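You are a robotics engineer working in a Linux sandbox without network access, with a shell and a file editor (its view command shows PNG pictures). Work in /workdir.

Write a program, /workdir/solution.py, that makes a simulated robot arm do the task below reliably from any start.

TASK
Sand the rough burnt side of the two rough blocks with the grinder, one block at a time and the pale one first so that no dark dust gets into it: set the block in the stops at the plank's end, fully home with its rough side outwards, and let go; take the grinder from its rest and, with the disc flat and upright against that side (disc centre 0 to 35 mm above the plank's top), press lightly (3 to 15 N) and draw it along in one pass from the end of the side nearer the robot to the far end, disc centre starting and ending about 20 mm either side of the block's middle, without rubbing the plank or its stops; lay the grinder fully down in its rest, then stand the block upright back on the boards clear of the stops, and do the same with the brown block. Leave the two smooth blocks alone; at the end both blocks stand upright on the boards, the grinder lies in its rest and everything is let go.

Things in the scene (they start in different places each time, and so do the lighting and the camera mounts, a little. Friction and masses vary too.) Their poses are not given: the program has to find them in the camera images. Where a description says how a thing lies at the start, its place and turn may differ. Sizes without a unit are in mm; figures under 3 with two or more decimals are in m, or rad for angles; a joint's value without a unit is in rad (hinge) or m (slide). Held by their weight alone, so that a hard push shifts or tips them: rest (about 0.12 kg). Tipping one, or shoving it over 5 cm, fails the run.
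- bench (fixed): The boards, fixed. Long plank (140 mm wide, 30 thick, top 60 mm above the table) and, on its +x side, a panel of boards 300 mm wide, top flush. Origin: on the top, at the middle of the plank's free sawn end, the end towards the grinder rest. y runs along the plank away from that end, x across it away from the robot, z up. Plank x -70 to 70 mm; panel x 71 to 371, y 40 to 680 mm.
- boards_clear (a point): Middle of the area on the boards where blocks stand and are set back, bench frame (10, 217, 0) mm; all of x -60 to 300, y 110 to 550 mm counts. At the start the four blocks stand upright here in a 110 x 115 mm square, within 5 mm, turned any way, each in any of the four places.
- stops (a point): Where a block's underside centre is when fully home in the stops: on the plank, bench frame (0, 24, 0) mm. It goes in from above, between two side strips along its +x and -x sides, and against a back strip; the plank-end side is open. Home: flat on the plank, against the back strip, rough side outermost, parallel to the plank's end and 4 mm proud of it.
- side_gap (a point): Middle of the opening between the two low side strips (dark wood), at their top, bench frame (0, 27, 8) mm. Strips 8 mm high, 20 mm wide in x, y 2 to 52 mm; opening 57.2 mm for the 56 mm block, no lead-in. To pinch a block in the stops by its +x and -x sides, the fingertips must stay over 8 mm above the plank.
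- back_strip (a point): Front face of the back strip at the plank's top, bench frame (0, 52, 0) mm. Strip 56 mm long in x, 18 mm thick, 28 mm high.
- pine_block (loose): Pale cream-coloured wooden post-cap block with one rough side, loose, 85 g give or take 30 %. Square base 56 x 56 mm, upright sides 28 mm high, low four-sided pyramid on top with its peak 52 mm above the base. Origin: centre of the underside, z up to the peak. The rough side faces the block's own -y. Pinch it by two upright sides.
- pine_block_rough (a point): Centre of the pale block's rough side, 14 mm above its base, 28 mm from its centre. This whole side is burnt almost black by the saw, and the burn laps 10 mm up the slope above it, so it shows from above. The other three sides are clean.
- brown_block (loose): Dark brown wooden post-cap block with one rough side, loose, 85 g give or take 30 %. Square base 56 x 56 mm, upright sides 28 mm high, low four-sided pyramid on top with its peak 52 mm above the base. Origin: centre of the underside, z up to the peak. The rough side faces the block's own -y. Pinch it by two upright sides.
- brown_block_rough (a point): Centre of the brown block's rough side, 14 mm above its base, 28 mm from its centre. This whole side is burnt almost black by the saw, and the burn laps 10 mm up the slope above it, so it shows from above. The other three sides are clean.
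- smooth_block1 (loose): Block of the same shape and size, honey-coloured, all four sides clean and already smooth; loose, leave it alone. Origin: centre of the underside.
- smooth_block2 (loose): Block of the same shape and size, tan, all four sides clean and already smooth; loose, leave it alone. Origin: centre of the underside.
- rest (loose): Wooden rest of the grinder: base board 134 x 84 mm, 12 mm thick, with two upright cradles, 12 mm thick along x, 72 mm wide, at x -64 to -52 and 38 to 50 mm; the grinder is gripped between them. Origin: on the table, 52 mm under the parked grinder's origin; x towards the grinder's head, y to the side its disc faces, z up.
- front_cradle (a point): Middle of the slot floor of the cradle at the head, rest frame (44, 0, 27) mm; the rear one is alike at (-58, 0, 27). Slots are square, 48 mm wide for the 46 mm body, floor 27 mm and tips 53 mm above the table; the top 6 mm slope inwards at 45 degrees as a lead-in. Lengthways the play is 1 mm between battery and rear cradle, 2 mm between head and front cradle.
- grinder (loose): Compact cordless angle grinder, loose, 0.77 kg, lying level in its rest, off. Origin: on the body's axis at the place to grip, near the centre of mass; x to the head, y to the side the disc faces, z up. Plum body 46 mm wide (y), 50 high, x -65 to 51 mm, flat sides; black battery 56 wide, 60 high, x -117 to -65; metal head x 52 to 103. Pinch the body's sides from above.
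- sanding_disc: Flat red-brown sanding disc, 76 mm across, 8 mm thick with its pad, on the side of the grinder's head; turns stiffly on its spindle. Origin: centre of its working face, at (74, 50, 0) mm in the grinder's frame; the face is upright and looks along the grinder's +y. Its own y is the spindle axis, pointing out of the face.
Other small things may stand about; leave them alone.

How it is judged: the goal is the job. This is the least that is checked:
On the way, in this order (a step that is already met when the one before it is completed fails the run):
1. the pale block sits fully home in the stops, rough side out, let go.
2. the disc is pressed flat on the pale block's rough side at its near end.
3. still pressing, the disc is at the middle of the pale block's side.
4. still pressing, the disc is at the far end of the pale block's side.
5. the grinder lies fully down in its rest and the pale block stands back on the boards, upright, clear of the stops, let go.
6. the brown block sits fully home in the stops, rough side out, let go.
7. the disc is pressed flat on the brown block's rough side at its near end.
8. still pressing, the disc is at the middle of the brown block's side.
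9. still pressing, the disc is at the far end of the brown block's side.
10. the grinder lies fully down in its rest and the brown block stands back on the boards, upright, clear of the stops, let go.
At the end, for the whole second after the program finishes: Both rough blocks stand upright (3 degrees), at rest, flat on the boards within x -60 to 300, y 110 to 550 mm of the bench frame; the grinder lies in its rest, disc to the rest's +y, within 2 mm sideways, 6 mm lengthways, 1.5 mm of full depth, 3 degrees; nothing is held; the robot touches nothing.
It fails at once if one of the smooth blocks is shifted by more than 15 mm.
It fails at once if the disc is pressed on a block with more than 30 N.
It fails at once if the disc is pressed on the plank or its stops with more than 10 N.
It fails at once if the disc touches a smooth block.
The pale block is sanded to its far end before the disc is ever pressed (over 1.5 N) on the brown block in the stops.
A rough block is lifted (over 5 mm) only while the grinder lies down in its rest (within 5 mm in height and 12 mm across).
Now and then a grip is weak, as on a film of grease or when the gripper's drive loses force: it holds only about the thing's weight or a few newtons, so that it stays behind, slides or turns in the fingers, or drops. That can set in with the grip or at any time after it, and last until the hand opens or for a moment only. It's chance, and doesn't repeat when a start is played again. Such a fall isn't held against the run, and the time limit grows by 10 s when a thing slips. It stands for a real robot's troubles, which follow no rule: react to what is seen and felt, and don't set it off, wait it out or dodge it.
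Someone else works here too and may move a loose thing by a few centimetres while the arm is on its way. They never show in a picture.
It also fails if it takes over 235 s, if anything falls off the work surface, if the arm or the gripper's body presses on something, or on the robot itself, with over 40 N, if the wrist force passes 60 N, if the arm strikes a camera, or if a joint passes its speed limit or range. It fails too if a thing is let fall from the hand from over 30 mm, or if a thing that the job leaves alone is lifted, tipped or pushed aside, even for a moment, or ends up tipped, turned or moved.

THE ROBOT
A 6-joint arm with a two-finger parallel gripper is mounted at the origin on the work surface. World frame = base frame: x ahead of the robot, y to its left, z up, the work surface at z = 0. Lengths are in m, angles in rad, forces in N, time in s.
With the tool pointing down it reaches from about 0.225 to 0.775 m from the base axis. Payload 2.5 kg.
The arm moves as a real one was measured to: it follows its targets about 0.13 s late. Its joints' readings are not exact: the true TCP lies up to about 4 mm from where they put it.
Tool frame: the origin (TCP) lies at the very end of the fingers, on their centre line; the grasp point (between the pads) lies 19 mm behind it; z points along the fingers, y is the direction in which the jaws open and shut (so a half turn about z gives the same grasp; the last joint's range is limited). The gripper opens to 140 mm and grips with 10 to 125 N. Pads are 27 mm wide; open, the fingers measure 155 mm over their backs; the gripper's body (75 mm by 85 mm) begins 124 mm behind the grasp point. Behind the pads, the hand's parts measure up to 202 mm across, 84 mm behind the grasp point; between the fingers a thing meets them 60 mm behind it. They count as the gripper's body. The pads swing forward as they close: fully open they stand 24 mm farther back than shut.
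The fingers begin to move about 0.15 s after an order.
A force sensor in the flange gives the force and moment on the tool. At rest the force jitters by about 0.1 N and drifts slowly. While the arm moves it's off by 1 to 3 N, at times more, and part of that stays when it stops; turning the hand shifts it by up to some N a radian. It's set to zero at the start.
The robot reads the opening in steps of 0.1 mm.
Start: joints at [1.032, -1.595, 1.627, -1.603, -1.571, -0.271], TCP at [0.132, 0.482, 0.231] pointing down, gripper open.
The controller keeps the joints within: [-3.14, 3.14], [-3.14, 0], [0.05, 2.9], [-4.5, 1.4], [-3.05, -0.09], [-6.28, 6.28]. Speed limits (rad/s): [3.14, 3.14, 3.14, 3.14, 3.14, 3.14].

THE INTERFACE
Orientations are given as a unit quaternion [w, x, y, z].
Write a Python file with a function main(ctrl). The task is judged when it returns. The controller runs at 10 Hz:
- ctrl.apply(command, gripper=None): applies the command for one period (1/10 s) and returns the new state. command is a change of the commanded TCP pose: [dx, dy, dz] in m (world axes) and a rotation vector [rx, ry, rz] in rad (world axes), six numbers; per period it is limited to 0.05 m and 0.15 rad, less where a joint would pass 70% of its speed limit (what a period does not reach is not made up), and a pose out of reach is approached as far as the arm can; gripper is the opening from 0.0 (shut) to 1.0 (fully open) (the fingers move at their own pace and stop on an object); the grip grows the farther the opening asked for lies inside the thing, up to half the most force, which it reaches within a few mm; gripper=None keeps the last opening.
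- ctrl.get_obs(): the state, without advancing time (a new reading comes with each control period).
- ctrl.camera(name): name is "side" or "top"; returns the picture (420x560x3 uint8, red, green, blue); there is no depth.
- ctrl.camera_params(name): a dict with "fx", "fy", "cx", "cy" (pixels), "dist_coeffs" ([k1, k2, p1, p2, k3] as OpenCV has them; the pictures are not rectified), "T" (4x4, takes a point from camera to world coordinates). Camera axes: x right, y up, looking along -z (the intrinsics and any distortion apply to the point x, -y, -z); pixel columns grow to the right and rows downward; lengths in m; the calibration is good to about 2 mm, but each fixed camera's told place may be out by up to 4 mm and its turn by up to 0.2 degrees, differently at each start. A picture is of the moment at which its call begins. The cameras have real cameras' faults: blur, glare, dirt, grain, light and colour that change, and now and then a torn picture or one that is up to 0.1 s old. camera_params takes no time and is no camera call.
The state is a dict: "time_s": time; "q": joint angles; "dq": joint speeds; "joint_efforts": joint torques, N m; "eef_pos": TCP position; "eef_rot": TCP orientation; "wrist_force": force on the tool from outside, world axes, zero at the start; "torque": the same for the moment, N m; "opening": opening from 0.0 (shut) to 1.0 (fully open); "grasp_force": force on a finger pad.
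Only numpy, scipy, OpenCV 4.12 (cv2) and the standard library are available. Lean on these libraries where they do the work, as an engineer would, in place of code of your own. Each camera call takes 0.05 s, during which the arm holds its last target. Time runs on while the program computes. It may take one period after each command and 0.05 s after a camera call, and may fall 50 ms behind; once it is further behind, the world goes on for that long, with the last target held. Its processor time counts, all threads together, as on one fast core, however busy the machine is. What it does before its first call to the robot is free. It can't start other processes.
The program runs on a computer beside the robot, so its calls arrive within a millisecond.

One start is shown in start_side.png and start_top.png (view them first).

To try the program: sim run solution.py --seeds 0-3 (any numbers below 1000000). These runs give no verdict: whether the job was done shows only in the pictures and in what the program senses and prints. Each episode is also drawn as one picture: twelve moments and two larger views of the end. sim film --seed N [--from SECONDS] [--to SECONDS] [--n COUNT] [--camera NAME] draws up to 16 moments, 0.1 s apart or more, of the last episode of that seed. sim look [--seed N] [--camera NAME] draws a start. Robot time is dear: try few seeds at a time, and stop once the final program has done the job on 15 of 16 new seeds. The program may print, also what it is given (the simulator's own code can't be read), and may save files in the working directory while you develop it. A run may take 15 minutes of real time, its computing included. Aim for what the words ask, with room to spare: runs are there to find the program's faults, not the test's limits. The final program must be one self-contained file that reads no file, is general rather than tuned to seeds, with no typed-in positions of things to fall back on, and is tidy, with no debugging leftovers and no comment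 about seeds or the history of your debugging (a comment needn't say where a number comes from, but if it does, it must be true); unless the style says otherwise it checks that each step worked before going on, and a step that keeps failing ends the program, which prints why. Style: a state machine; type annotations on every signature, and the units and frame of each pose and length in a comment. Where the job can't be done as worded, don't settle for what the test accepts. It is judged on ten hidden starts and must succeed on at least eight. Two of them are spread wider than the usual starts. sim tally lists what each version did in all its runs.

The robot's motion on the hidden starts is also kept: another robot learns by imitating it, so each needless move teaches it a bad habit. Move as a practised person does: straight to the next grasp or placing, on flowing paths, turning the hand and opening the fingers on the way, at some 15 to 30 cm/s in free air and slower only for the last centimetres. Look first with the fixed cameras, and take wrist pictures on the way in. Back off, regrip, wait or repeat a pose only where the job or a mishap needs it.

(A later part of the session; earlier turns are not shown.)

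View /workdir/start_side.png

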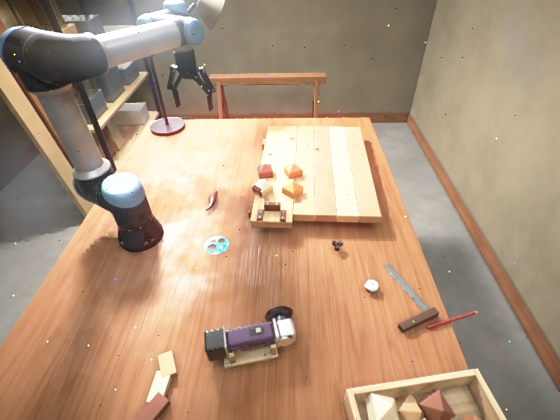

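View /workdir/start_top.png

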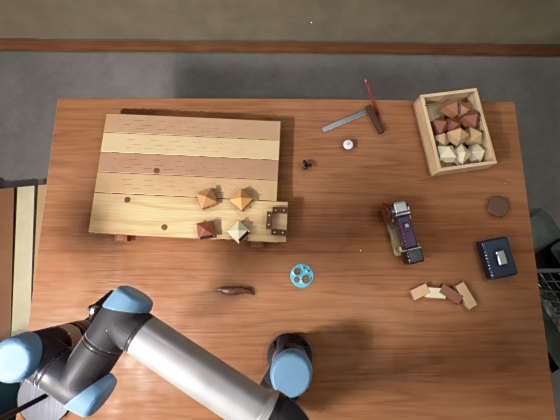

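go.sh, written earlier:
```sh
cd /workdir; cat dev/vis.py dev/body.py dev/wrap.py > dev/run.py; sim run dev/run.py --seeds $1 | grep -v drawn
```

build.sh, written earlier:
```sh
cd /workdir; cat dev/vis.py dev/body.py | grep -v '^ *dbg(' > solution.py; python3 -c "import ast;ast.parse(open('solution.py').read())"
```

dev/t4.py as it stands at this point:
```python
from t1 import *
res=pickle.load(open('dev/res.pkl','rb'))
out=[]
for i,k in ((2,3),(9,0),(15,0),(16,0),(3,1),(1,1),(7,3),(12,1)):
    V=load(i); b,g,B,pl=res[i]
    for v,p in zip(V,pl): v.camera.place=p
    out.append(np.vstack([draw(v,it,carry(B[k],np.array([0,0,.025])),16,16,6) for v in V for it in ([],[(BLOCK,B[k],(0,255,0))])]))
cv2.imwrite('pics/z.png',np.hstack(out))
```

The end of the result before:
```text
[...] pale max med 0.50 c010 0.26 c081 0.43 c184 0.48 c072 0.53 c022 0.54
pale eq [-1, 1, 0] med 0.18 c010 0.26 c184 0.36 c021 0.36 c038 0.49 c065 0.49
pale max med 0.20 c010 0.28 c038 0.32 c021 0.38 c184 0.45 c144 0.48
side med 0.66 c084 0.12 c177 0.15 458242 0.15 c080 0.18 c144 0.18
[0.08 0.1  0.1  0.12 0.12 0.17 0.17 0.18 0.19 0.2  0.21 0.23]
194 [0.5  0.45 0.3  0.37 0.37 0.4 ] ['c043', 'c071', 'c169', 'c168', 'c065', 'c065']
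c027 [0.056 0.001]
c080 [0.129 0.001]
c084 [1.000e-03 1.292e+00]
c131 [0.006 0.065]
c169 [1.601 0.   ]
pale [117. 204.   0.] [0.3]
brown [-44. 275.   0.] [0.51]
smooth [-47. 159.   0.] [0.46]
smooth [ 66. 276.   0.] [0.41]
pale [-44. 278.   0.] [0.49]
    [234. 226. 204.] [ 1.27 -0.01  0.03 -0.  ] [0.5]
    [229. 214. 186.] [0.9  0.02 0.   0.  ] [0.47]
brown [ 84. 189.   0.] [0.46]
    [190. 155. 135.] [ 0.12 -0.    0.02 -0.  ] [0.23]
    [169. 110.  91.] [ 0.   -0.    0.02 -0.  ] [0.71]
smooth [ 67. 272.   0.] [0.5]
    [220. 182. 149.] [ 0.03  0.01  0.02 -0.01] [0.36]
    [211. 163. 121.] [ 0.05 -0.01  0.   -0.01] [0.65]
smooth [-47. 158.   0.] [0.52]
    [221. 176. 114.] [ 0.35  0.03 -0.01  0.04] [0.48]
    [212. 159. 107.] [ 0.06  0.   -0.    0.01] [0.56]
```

```bash
cd /workdir && sh dev/build.sh; awk 'length>120{print FILENAME": "FNR}' solution.py; cat > dev/ends.sh <<'E'
cd /workdir; rm -f pics/part_*; for s in $(seq $1 $2); do sim film --seed $s --from 0 --to 300 --n 2 --camera side >/dev/null; done; python3 -c "
import cv2,glob,numpy as np
T=[]
for f in sorted(glob.glob('pics/part_*.png'),key=lambda f:f[-7:]):
    im=cv2.imread(f); a,b=im[:,:600],im[:,600:]
    t=cv2.resize(np.hstack([a[130:400,250:430],b[130:400,250:430]]),None,fx=2.5,fy=2.5,interpolation=cv2.INTER_CUBIC); cv2.putText(t,f[-7:-4],(3,20),0,.7,(0,255,0),2); T.append(t)
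if len(T)%2: T.append(T[0]*0)
cv2.imwrite('pics/z.png',np.vstack([np.hstack(T[i:i+2]) for i in range(0,len(T),2)]))"
E
sim run solution.py --seeds 210-213 | grep -v -E "printed|drawn"; sim tally | tail -1; sh dev/ends.sh 210 213
```

View /workdir/pics/z.png

```text
seed 210: ran (86.29 s, 0.74 s of it while the program computed)
  peaks (forces smoothed over 0.04 s; joint_speed as a share of its limit): {'wrist_N': 18.6, 'joint_speed': 0.52}
     21.7 s  pale block sanded with 7.1 to 8.9 N
     43.2 s  SEAT_BLOCK: the block is not flat and square in the stops
     53.7 s  SEAT_BLOCK: the block is not flat and square in the stops
     64.2 s  SEAT_BLOCK: the block is not flat and square in the stops
     74.6 s  SEAT_BLOCK: the block is not flat and square in the stops
     85.0 s  SEAT_BLOCK: the block is not flat and square in the stops
     85.0 s  giving up, SEAT_BLOCK has failed 5 times
seed 211: ran (60.81 s, 0.81 s of it while the program computed)
  peaks (forces smoothed over 0.04 s; joint_speed as a share of its limit): {'wrist_N': 12.44, 'joint_speed': 0.54}
     20.4 s  pale block sanded with 7.4 to 8.0 N
     48.2 s  brown block sanded with 7.5 to 8.5 N
     59.4 s  done: both blocks stand on the boards and the grinder lies in its rest
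seed 212: ran (77.33 s, 0.82 s of it while the program computed)
  peaks (forces smoothed over 0.04 s; joint_speed as a share of its limit): {'wrist_N': 16.72, 'joint_speed': 0.43}
     21.4 s  pale block sanded with 7.8 to 9.9 N
     41.1 s  SEAT_BLOCK: the block is not flat and square in the stops
     46.4 s  PICK_BLOCK: it slid between the pads as it was lifted
     63.0 s  brown block sanded with 7.8 to 8.3 N
     69.9 s  the brown block has been moved
     75.9 s  done: both blocks stand on the boards and the grinder lies in its rest
seed 213: ran (62.09 s, 1.19 s of it while the program computed)
  peaks (forces smoothed over 0.04 s; joint_speed as a share of its limit): {'wrist_N': 17.27, 'joint_speed': 0.6}
     22.5 s  pale block sanded with 7.6 to 9.3 N
     49.6 s  brown block sanded with 7.7 to 9.8 N
     60.7 s  done: both blocks stand on the boards and the grinder lies in its rest
4 run
version 14, solution.py as it stands: 4 runs, on seeds 210-213; peak wrist force 19 N, highest fall 0 mm, largest shift of a thing to be left alone 0 mm
```

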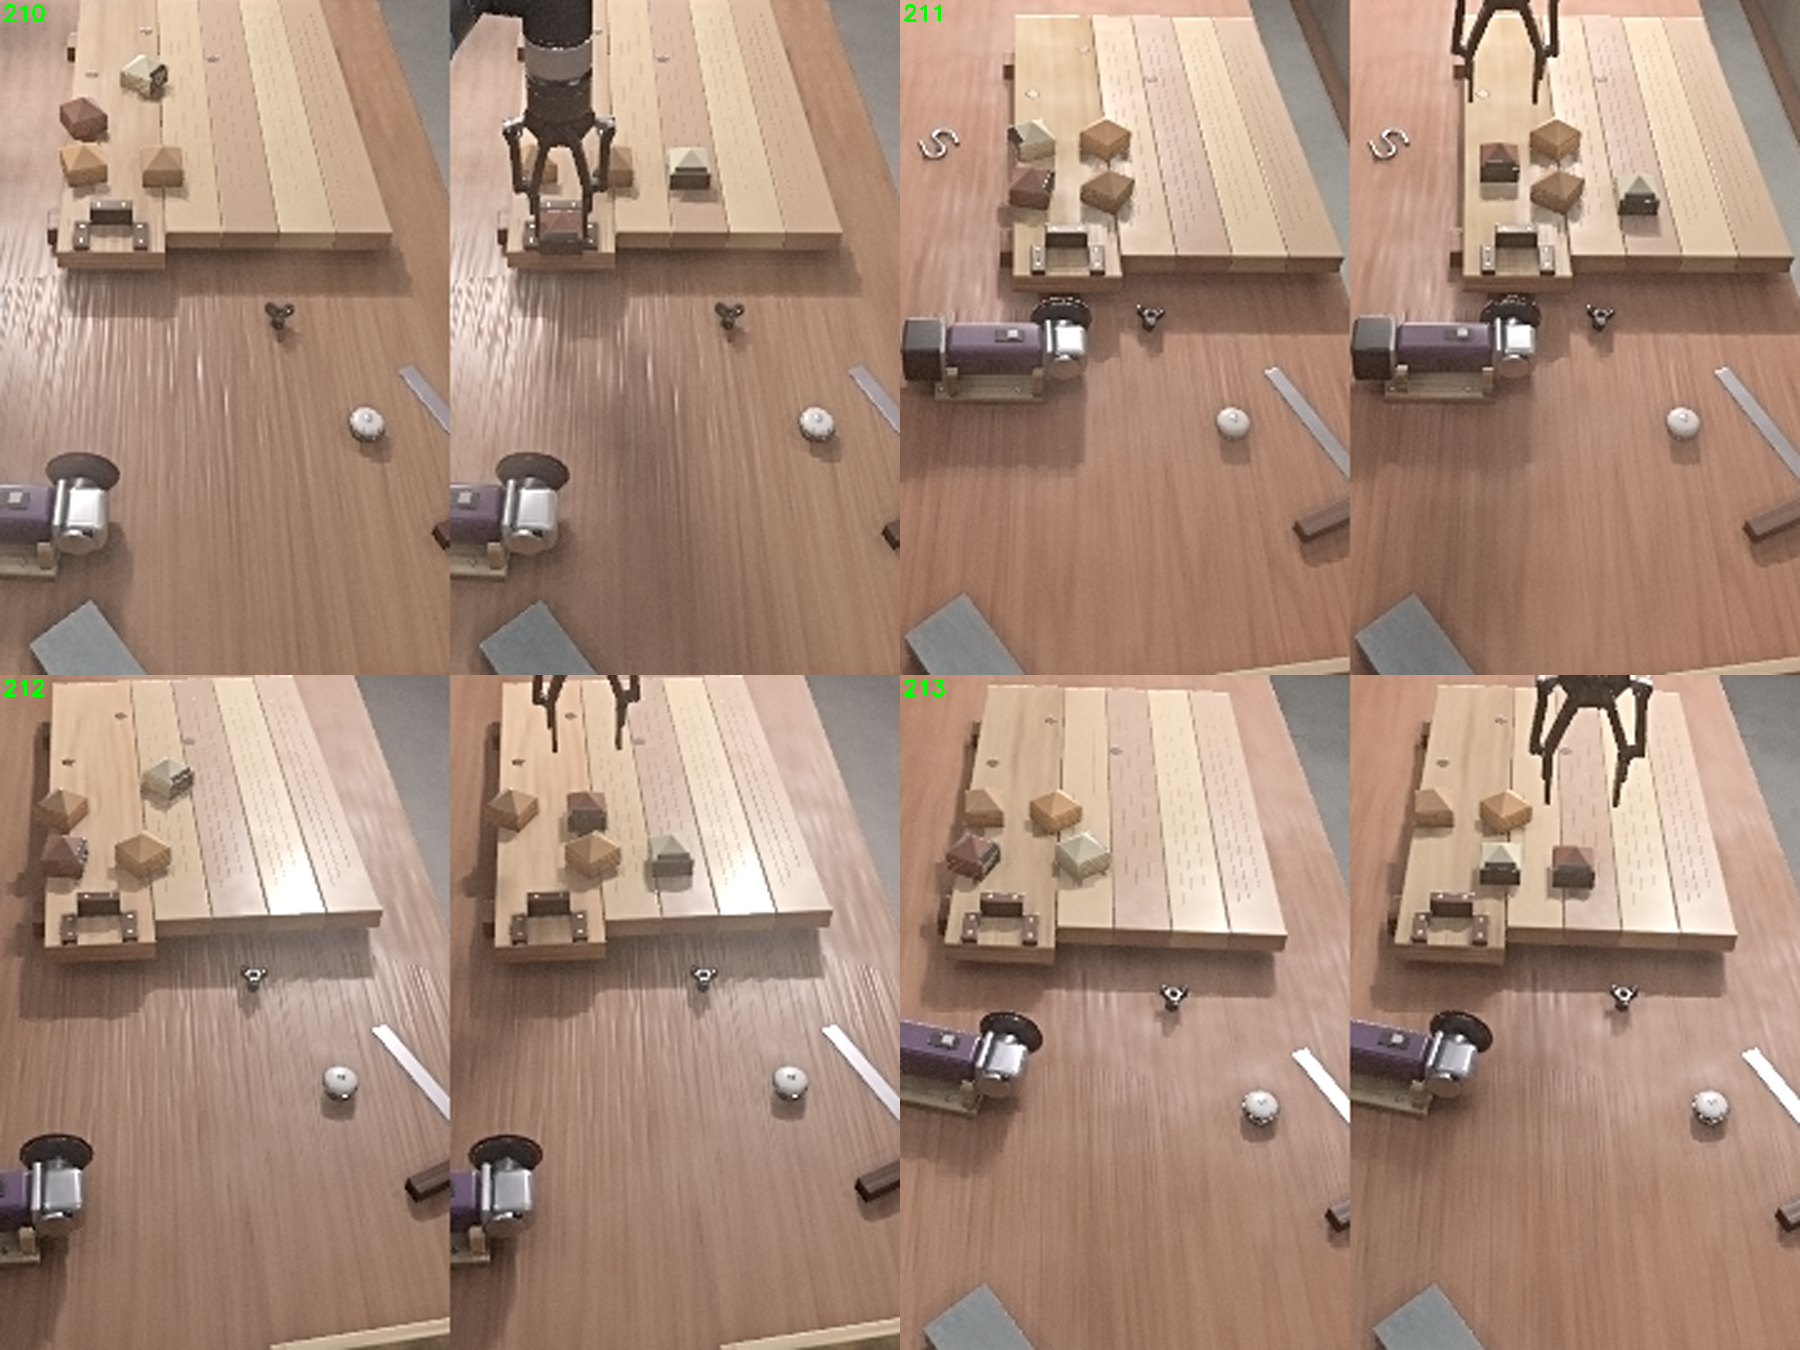

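```bash
cd /workdir && sh dev/go.sh 210,212 > dev/out.txt; grep -v -E "burn|printed|in hand|lift | pass " dev/out.txt | cut -c1-150; cat dev/ev.py
```

```text
seed 210: ran (88.43 s, 0.78 s of it while the program computed)
  peaks (forces smoothed over 0.04 s; joint_speed as a share of its limit): {'wrist_N': 17.99, 'joint_speed': 0.52}
     SURVEY
     PICK_BLOCK
      2.4 follow 0.46 0.45 1.0 [-3.4, -2.0, 0.0, 0.0, 0.0, 2.1] 
      4.3 SEAT_BLOCK
      8.0 strip 3.6 6.9 1.6
      10.0 back 2.0 14.5 7.3
      10.6 plank [-0.6, 0.1, 0.2, -0.0, -0.1, 0.0] 1.8 -0.08
      10.9 PICK_GRINDER
      13.1 follow 0.55 0.54 0.97 [0.2, -0.7, 0.0, 0.0, 0.0, -0.1] 
      15.1 SAND
      16.9 align 0.43 [-0.9, 2.4, -0.0, 0.0, 0.0, 0.0]
      18.6 face 4.9 3.6
     21.8 s  pale block sanded with 7.2 to 8.9 N
      21.8 follow 0.42 0.43 1.0 [-0.7, -2.5, -0.0, -0.0, -0.0, -0.1] 
      21.8 follow 0.27 0.27 0.52 [0.2, 0.2, 0.0, 0.0, 0.0, 0.5] 
      21.8 follow 0.59 0.6 1.0 [-0.1, 0.0, 0.0, 0.0, 0.0, 0.3] 
      21.8 follow 0.29 0.27 0.52 [0.3, -0.6, 0.0, 0.0, 0.0, 0.3] 
      21.8 PARK_GRINDER
      26.3 parked [-0.1, -0.0, 0.0, 0.0, -0.0, 0.0] 14.8
      26.6 PICK_BLOCK
      28.7 follow 0.54 0.55 1.0 [-0.2, 2.2, 0.0, 0.0, 0.0, 1.7] 
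      30.8 STAND_BLOCK
      33.1 stood [0.0, -0.1, -0.2, 0.0, 0.0, 0.0] 8.0
      33.4 PICK_BLOCK
      34.8 follow 0.57 0.55 0.95 [-0.9, -1.4, 0.0, 0.0, 0.0, -2.8] 
      36.7 SEAT_BLOCK
      40.1 strip -0.0 3.3 -0.0
      42.6 back 10.6 12.9 3.9
      43.2 plank [-0.5, 0.6, -0.2, -0.1, -0.1, 0.0] 0.9 -0.22
     43.2 s  SEAT_BLOCK: the block is not flat and square in the stops
      43.2 RECOVER
      43.2 STAND_BLOCK
      46.7 stood [0.0, 0.2, -0.2, -0.0, 0.0, -0.0] 7.7
      47.0 PICK_BLOCK
      48.3 SEAT_BLOCK
      50.6 strip -0.1 4.2 0.7
      53.1 back 10.6 13.0 2.5
      53.7 plank [-0.4, 0.5, 0.1, -0.1, -0.0, 0.0] 0.5 -0.26
     53.7 s  SEAT_BLOCK: the block is not flat and square in the stops
      53.7 RECOVER
      53.7 STAND_BLOCK
      57.2 stood [0.0, 0.1, 0.0, -0.0, 0.0, 0.0] 6.8
      57.5 PICK_BLOCK
      58.8 SEAT_BLOCK
      61.1 strip -0.0 3.9 1.6
      63.6 back 10.5 13.0 2.8
      64.2 plank [-0.3, 0.5, 0.1, -0.1, -0.1, 0.0] 0.1 -0.27
     64.2 s  SEAT_BLOCK: the block is not flat and square in the stops
      64.2 RECOVER
      64.2 STAND_BLOCK
      67.7 stood [0.0, 0.0, 0.0, -0.0, 0.0, -0.0] 5.6
      68.0 PICK_BLOCK
      69.3 SEAT_BLOCK
      71.6 strip -0.0 3.6 1.1
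      74.0 back 9.1 13.0 2.5
     75.1 s  SEAT_BLOCK: the plank was not felt
      75.1 RECOVER
      75.1 STAND_BLOCK
      78.2 stood [0.1, 0.2, -5.1, -0.0, 0.0, -0.0] 13.6
      78.5 PICK_BLOCK
     80.5 s  PICK_BLOCK: it slid between the pads as it was lifted
      80.5 PICK_BLOCK
      81.7 SEAT_BLOCK
      84.0 strip -0.0 3.5 -1.0
      86.5 back 10.4 13.0 6.2
      87.1 plank [-0.5, 0.5, 0.1, -0.1, -0.1, 0.0] 1.5 -0.24
     87.1 s  SEAT_BLOCK: the block is not flat and square in the stops
     87.1 s  giving up, SEAT_BLOCK has failed 5 times
    log 703672
seed 212: ran (65.55 s, 1.05 s of it while the program computed)
  peaks (forces smoothed over 0.04 s; joint_speed as a share of its limit): {'wrist_N': 12.73, 'joint_speed': 0.43}
     SURVEY
     PICK_BLOCK
      3.0 follow 0.44 0.41 1.0 [-9.1, -3.0, 0.0, 0.0, 0.0, 3.7] 
      4.9 SEAT_BLOCK
      8.2 strip 1.8 4.7 1.1
      9.9 back -0.4 13.4 4.1
      10.5 plank [-0.4, 0.1, 0.2, -0.0, -0.1, 0.0] 0.9 0.08
      10.8 PICK_GRINDER
      13.0 follow 0.44 0.46 0.97 [0.9, 0.6, 0.0, 0.0, 0.0, -0.3] 
      15.0 SAND
      16.7 align 0.46 [0.6, -0.5, 0.0, 0.0, 0.0, 0.0]
      18.4 face 4.1 2.5
     21.6 s  pale block sanded with 7.8 to 8.4 N
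      21.6 follow 0.51 0.52 1.0 [-0.4, 1.0, -0.0, -0.0, -0.0, -0.3] 
      21.6 follow 0.24 0.24 0.52 [-0.0, 1.0, 0.0, 0.0, 0.0, 5.0] 
      21.6 follow 0.28 0.28 0.49 [0.0, 0.2, 0.0, 0.0, 0.0, -0.3] 
      21.6 follow 0.53 0.53 1.0 [-0.8, 0.3, 0.0, 0.0, 0.0, 0.0] 
      21.6 PARK_GRINDER
      26.0 parked [-0.0, -0.1, 0.0, 0.0, -0.0, 0.0] 15.2
      26.3 PICK_BLOCK
      28.4 follow 0.44 0.42 0.91 [0.5, 0.9, 0.0, 0.0, 0.0, -0.4] 
      30.5 STAND_BLOCK
      32.7 stood [0.0, 0.1, -0.2, -0.0, -0.0, -0.0] 7.9
      33.0 PICK_BLOCK
      34.7 follow 0.43 0.41 0.96 [-0.6, -0.1, 0.0, 0.0, 0.0, 1.8] 
      36.6 SEAT_BLOCK
      39.0 strip -0.1 4.8 1.7
      40.7 back 1.6 11.2 7.3
      41.3 plank [0.6, -0.2, -0.0, 0.0, 0.1, 0.0] 1.2 0.08
      41.6 PICK_GRINDER
      43.8 follow 0.44 0.45 0.97 [0.4, 2.7, -0.0, 0.0, 0.0, 0.4] 
      45.8 SAND
      48.6 face 0.2 6.4
     51.8 s  brown block sanded with 7.8 to 9.6 N
      51.8 follow 0.51 0.51 1.0 [-0.3, 0.9, -0.0, -0.0, -0.0, -0.2] 
      51.8 follow 0.51 0.51 1.0 [1.2, -1.9, 0.0, 0.0, -0.0, -0.4] 
      51.8 follow 0.29 0.29 0.49 [0.0, 0.2, 0.0, 0.0, 0.0, -0.4] 
      51.8 follow 0.52 0.52 1.0 [-0.8, 0.2, 0.0, 0.0, 0.0, 0.5] 
      51.8 PARK_GRINDER
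      56.2 parked [0.0, 0.1, 0.0, -0.0, 0.0, 0.0] 14.5
      56.5 PICK_BLOCK
      58.6 follow 0.25 0.29 0.91 [1.4, 15.8, 0.0, 0.0, 0.0, -0.5] 
      60.6 STAND_BLOCK
      63.0 stood [-0.0, -0.1, -0.1, 0.0, -0.0, -0.0] 9.1
      63.2 CHECK_END
     64.2 s  done: both blocks stand on the boards and the grinder lies in its rest
    log 226129
2 run
import sys,pickle,numpy as np
L=pickle.load(open('logs/%s.pkl'%sys.argv[1],'rb')); a,b=map(float,sys.argv[2:4])
for o,c,g in L['obs']:
    if a<=o['time_s']<=b: print(round(o['time_s'],2),(o['eef_pos']*1e3).round(1),'F',o['wrist_force'].round(1),'M',o['torque'].round(2),'op',round(o['opening']*140,1),round(g*140),'gf',round(o['grasp_force'],1),'q6',o['q'][5].round(2))
```

```bash
cd /workdir && python3 dev/ev.py 703672 7.5 10.7; echo; python3 dev/ev.py 703672 50 53.8; echo;  python3 dev/ev.py 703672 73.5 75.2; grep -h plank dev/out.txt | wc -l
```

```text
7.54 [456.2   8.8  82.4] F [-1.7  0.3 -0.6] M [ 0.01 -0.31 -0.05] op 52.9 42 gf 63.1 q6 -1.87
7.64 [457.2   8.9  82.4] F [-1.9  0.7 -0.8] M [ 0.02 -0.32 -0.07] op 52.9 42 gf 63.1 q6 -1.87
7.74 [458.3   8.9  82.4] F [-1.8  0.5 -0. ] M [-0.   -0.3  -0.06] op 52.9 42 gf 63.1 q6 -1.87
7.84 [459.4   9.   82.4] F [-1.4 -0.5 -1.3] M [ 0.02 -0.33 -0.02] op 52.9 42 gf 63.1 q6 -1.87
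7.94 [460.4   9.   82.4] F [-1.5 -0.5 -1.1] M [ 0.04 -0.32 -0.03] op 52.9 42 gf 63.1 q6 -1.87
8.04 [460.9   9.1  82.3] F [-7.8 -1.1  1.2] M [-0.15  1.94 -0.02] op 52.9 42 gf 63.3 q6 -1.87
8.14 [461.    9.   82.1] F [-10.3  -1.6   1.7] M [-0.2   2.72 -0.02] op 52.9 42 gf 63.4 q6 -1.87
8.24 [460.6   9.1  81.8] F [-5.5 -1.6  0.2] M [-0.23  1.18 -0.  ] op 52.9 42 gf 63.3 q6 -1.87
8.34 [460.4   9.2  81.3] F [-3.5 -0.2  0.7] M [-0.16  0.71 -0.01] op 52.9 42 gf 63.3 q6 -1.87
8.44 [460.1   9.4  80.5] F [-3.2 -1.4  1. ] M [-0.11  0.58 -0.02] op 52.9 42 gf 63.3 q6 -1.88
8.54 [459.8   9.6  79.5] F [-2.1 -0.3  0.2] M [-0.08  0.36 -0.01] op 52.9 42 gf 63.2 q6 -1.88
8.64 [459.5   9.8  78.4] F [-1.9 -1.3  0.7] M [-0.06  0.18 -0.03] op 52.9 42 gf 63.2 q6 -1.89
8.74 [459.3  10.1  77.3] F [-1.1 -0.6  0.5] M [-0.03 -0.05 -0.  ] op 52.9 42 gf 63.2 q6 -1.89
8.84 [458.9  10.5  76.3] F [-1.3  0.1 -0.9] M [-0.   -0.04  0.01] op 52.9 42 gf 63.2 q6 -1.9
8.94 [458.6  11.3  75.6] F [-1.4 -0.1 -0.2] M [-0.02 -0.   -0.01] op 52.9 42 gf 63.2 q6 -1.9
9.04 [458.5  12.3  75.4] F [-1.4 -0.4 -0.2] M [-0.03  0.01 -0.05] op 52.9 42 gf 63.2 q6 -1.9
9.14 [458.4  13.6  75.2] F [-0.2  0.1 -0.3] M [-0.01  0.01 -0.  ] op 52.9 42 gf 63.2 q6 -1.9
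9.24 [458.3  14.9  75.1] F [-0.   0.1 -0.2] M [-0.   -0.    0.01] op 52.9 42 gf 63.2 q6 -1.9
9.34 [458.2  16.3  75. ] F [-0.7  0.3 -0.5] M [-0.01  0.   -0.01] op 52.9 42 gf 63.2 q6 -1.89
9.44 [458.2  17.6  75.1] F [-0.6 -0.6 -1.1] M [ 0.01 -0.02 -0.02] op 52.9 42 gf 63.2 q6 -1.89
9.54 [458.1  19.   75. ] F [-1.  -1.5 -1.5] M [ 0.   -0.03  0.02] op 52.9 42 gf 63.2 q6 -1.89
9.64 [458.   20.3  75.1] F [-0.4 -0.3 -1.3] M [ 0.02 -0.04 -0.  ] op 52.9 42 gf 63.2 q6 -1.88
9.74 [457.9  21.7  75. ] F [-0.8 -0.4 -1. ] M [ 0.01 -0.02 -0.  ] op 52.9 42 gf 63.2 q6 -1.88
9.84 [457.9  23.1  75.1] F [-1.4 -1.  -0.8] M [-0.02 -0.06 -0.02] op 52.9 42 gf 63.2 q6 -1.88
9.94 [457.8  24.4  75. ] F [-0.2 -0.2 -0.7] M [-0.03 -0.12 -0.02] op 52.9 42 gf 63.2 q6 -1.87
10.04 [457.7  25.2  75.1] F [-0.2 -7.8 -1.3] M [-2.49 -0.05 -0.16] op 52.9 42 gf 63.4 q6 -1.87
10.14 [457.7  25.3  75.1] F [ -0.4 -11.2  -1.6] M [-3.48  0.03 -0.22] op 52.9 42 gf 63.4 q6 -1.87
10.24 [457.7  25.   75. ] F [-0.6 -5.5 -0.4] M [-1.54  0.04 -0.09] op 52.9 42 gf 63.4 q6 -1.87
10.34 [457.8  24.9  74.8] F [-0.6 -3.7  0. ] M [-1.02 -0.06 -0.06] op 52.9 42 gf 63.4 q6 -1.87
10.44 [457.8  24.9  74.4] F [-0.2 -3.   0.2] M [-0.94 -0.05 -0.09] op 52.9 42 gf 63.4 q6 -1.87
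10.54 [457.8  24.9  73.9] F [-0.9 -2.7 -0.2] M [-0.89 -0.07 -0.11] op 52.9 42 gf 63.4 q6 -1.87
10.64 [457.8  24.9  73.5] F [-4.6 -1.9  9.1] M [-0.74  1.17 -0.1 ] op 52.9 42 gf 64.1 q6 -1.87

50.03 [458.8   8.1  92.6] F [-0.4 -0.1  0.8] M [ 0.   -0.3   0.01] op 52.9 42 gf 62.9 q6 -1.87
50.13 [458.8   8.   88.6] F [-0.6 -0.4 -0.5] M [-0.01 -0.32 -0.02] op 52.9 42 gf 62.9 q6 -1.87
50.23 [458.8   8.   86. ] F [-1.  -0.8 -1.2] M [ 0.   -0.31 -0.03] op 52.9 42 gf 62.9 q6 -1.87
50.33 [459.    8.1  84.3] F [-0.9 -0.  -0.7] M [ 0.03 -0.31 -0.04] op 52.9 42 gf 62.9 q6 -1.87
50.43 [459.5   8.1  83.1] F [-0.8 -0.1 -0.1] M [ 0.01 -0.3  -0.03] op 52.9 42 gf 62.9 q6 -1.87
50.53 [460.2   8.1  82.5] F [-0.5  0.4 -0.5] M [ 0.02 -0.31 -0.04] op 52.9 42 gf 62.9 q6 -1.87
50.63 [460.9   8.1  82.2] F [-4.6  0.2  0.9] M [-0.07  1.06 -0.04] op 52.9 42 gf 62.9 q6 -1.87
50.73 [461.    8.1  82. ] F [-6.9 -0.1  1.8] M [-0.16  1.91 -0.05] op 52.9 42 gf 63.1 q6 -1.87
50.83 [460.6   8.2  81.7] F [-4.  -1.   0.8] M [-0.2   0.79 -0.03] op 52.9 42 gf 63.0 q6 -1.87
50.93 [460.4   8.2  81.2] F [-3.2 -0.   0.2] M [-0.11  0.46 -0.03] op 52.9 42 gf 63.0 q6 -1.88
51.03 [460.2   8.4  80.4] F [-2.9  0.1  0.2] M [-0.08  0.38 -0.07] op 52.9 42 gf 63.0 q6 -1.88
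51.13 [459.9   8.6  79.4] F [-2.3  0.2 -0.3] M [-0.07  0.24 -0.03] op 52.9 42 gf 63.0 q6 -1.89
51.23 [459.5   8.9  78.2] F [-0.7 -0.4  0.3] M [-0.04  0.1   0.01] op 52.9 42 gf 63.0 q6 -1.89
51.33 [459.2   9.1  77. ] F [-0.8  0.8  0.1] M [-0.01 -0.06 -0.02] op 52.9 42 gf 62.9 q6 -1.9
51.43 [458.9   9.6  76.1] F [-0.8  0.3  0.3] M [-0.02 -0.   -0.03] op 52.9 42 gf 62.9 q6 -1.9
51.53 [458.7  10.3  75.5] F [-0.3 -0.1  0.2] M [-0.03 -0.03  0.  ] op 52.9 42 gf 62.9 q6 -1.9
51.63 [458.6  11.3  75.2] F [ 0.6 -0.8  0.2] M [-0.07 -0.15  0.01] op 52.9 42 gf 62.9 q6 -1.9
51.73 [458.5  12.6  75.1] F [ 1.2 -0.4  0.3] M [-0.09 -0.26  0.01] op 52.9 42 gf 62.9 q6 -1.9
51.83 [458.4  13.9  75. ] F [ 0.7 -0.6  0.2] M [-0.07 -0.32 -0.02] op 52.9 42 gf 63.0 q6 -1.9
51.93 [458.4  15.2  75. ] F [ 1.2 -0.5  0.1] M [-0.08 -0.4  -0.01] op 52.9 42 gf 63.0 q6 -1.89
52.03 [458.3  16.6  75. ] F [ 1.4 -0.9 -1. ] M [-0.09 -0.5   0.  ] op 52.9 42 gf 63.0 q6 -1.89
52.13 [458.3  18.   75. ] F [ 0.9 -0.2 -0.6] M [-0.11 -0.55 -0.02] op 52.9 42 gf 63.0 q6 -1.89
52.23 [458.2  19.3  75. ] F [ 1.4 -0.7 -1. ] M [-0.11 -0.63 -0.03] op 52.9 42 gf 63.0 q6 -1.89
52.33 [458.2  20.6  75. ] F [ 0.9 -1.1 -0.2] M [-0.15 -0.69 -0.04] op 52.9 42 gf 63.0 q6 -1.88
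52.43 [458.1  22.   75. ] F [ 1.8 -1.1  0.1] M [-0.16 -0.76 -0.01] op 52.9 42 gf 63.0 q6 -1.88
52.53 [458.1  23.3  75.1] F [ 2.  -0.6 -0.2] M [-0.18 -0.85 -0.02] op 52.9 42 gf 63.0 q6 -1.88
52.63 [458.   24.7  75. ] F [ 1.9 -1.2 -0.3] M [-0.25 -0.88 -0.07] op 52.9 42 gf 63.0 q6 -1.87
52.73 [458.   26.   75.1] F [ 0.7 -1.9 -0.1] M [-0.33 -0.95 -0.09] op 52.9 42 gf 63.0 q6 -1.87
52.83 [457.9  27.3  75.1] F [ 1.6 -1.3 -0.9] M [-0.42 -1.   -0.12] op 52.9 42 gf 63.0 q6 -1.87
52.93 [457.9  28.6  75. ] F [ 2.  -2.  -0.6] M [-0.57 -1.05 -0.15] op 52.9 42 gf 63.0 q6 -1.86
53.03 [457.8  29.9  75.1] F [ 1.9 -2.6 -1. ] M [-0.7  -1.09 -0.18] op 52.9 42 gf 63.0 q6 -1.86
53.13 [457.8  31.3  75.1] F [ 3.2 -3.2 -1. ] M [-0.82 -1.16 -0.19] op 52.9 42 gf 63.0 q6 -1.86
53.23 [457.8  31.5  75.1] F [ 2.6 -8.3 -1.7] M [-2.48 -0.97 -0.26] op 52.9 42 gf 63.0 q6 -1.86
53.33 [457.8  31.2  75. ] F [ 0.4 -3.7  1.3] M [-0.9  -0.18 -0.23] op 52.9 42 gf 63.2 q6 -1.86
53.43 [457.9  31.1  74.9] F [ 0.1 -1.9  1.9] M [-0.47 -0.1  -0.22] op 52.9 42 gf 63.2 q6 -1.86
53.53 [457.8  31.2  74.4] F [-0.2 -2.   1.5] M [-0.4  -0.15 -0.25] op 52.9 42 gf 63.2 q6 -1.86
53.63 [457.9  31.1  74. ] F [-0.6 -1.9  1.3] M [-0.39 -0.26 -0.27] op 52.9 42 gf 63.2 q6 -1.86
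53.73 [457.8  31.2  73.4] F [-2.6 -0.9  8.7] M [-0.25  0.55 -0.29] op 52.9 42 gf 63.8 q6 -1.86

73.53 [458.1  23.3  75. ] F [ 2.2 -1.3 -0.8] M [-0.22 -0.93 -0.04] op 52.9 42 gf 63.0 q6 -1.88
73.63 [458.   24.7  75. ] F [ 2.3 -1.3 -0.5] M [-0.32 -0.97 -0.07] op 52.9 42 gf 63.0 q6 -1.87
73.73 [458.  26.  75.] F [ 2.4 -2.  -0.2] M [-0.45 -1.01 -0.1 ] op 52.9 42 gf 63.0 q6 -1.87
73.83 [457.9  27.3  75. ] F [ 2.2 -2.1  0. ] M [-0.57 -1.05 -0.14] op 52.9 42 gf 63.0 q6 -1.87
73.93 [457.8  28.6  75. ] F [ 2.1 -2.4 -0.6] M [-0.69 -1.1  -0.17] op 52.9 42 gf 63.0 q6 -1.86
74.03 [457.8  29.9  75.1] F [ 2.4 -2.3 -0.7] M [-0.83 -1.15 -0.23] op 52.9 42 gf 63.0 q6 -1.86
74.13 [457.8  30.9  75.1] F [ 1.3 -1.2  0.4] M [-0.5  -0.92 -0.18] op 52.9 42 gf 63.0 q6 -1.86
74.23 [457.8  30.4  74.9] F [-0.1  0.6 -0.2] M [ 0.12 -0.52 -0.15] op 55.6 42 gf 7.2 q6 -1.86
74.33 [457.9  30.   74.7] F [-0.3  0.3  0.2] M [ 0.01 -0.4  -0.13] op 55.7 42 gf 5.3 q6 -1.86
74.43 [457.8  29.9  74.3] F [ 0.3  0.4 -0. ] M [-0.05 -0.45 -0.12] op 55.7 42 gf 5.3 q6 -1.86
74.53 [457.8  29.9  73.9] F [0.2 0.3 0.5] M [ 0.03 -0.44 -0.12] op 55.7 42 gf 5.2 q6 -1.86
74.63 [457.9  29.9  73.3] F [ 0.6 -0.1  0.9] M [ 0.   -0.55 -0.13] op 55.7 42 gf 5.3 q6 -1.86
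74.73 [457.8  30.   72.8] F [0.9 0.1 1.2] M [ 0.01 -0.64 -0.12] op 55.7 42 gf 5.3 q6 -1.86
74.83 [457.8  30.   72.3] F [ 1.5 -0.5  1.4] M [-0.   -0.74 -0.09] op 55.7 42 gf 5.3 q6 -1.86
74.93 [457.8  30.   71.7] F [2.2 0.5 1.1] M [ 0.01 -0.83 -0.11] op 55.7 42 gf 5.3 q6 -1.86
75.03 [457.8  30.   71.3] F [ 1.8 -0.1  1.6] M [ 0.   -0.9  -0.11] op 55.7 42 gf 5.3 q6 -1.86
75.13 [457.8  30.   71. ] F [1.6 0.  1.4] M [ 0.01 -0.95 -0.12] op 55.7 42 gf 5.3 q6 -1.86
8
```

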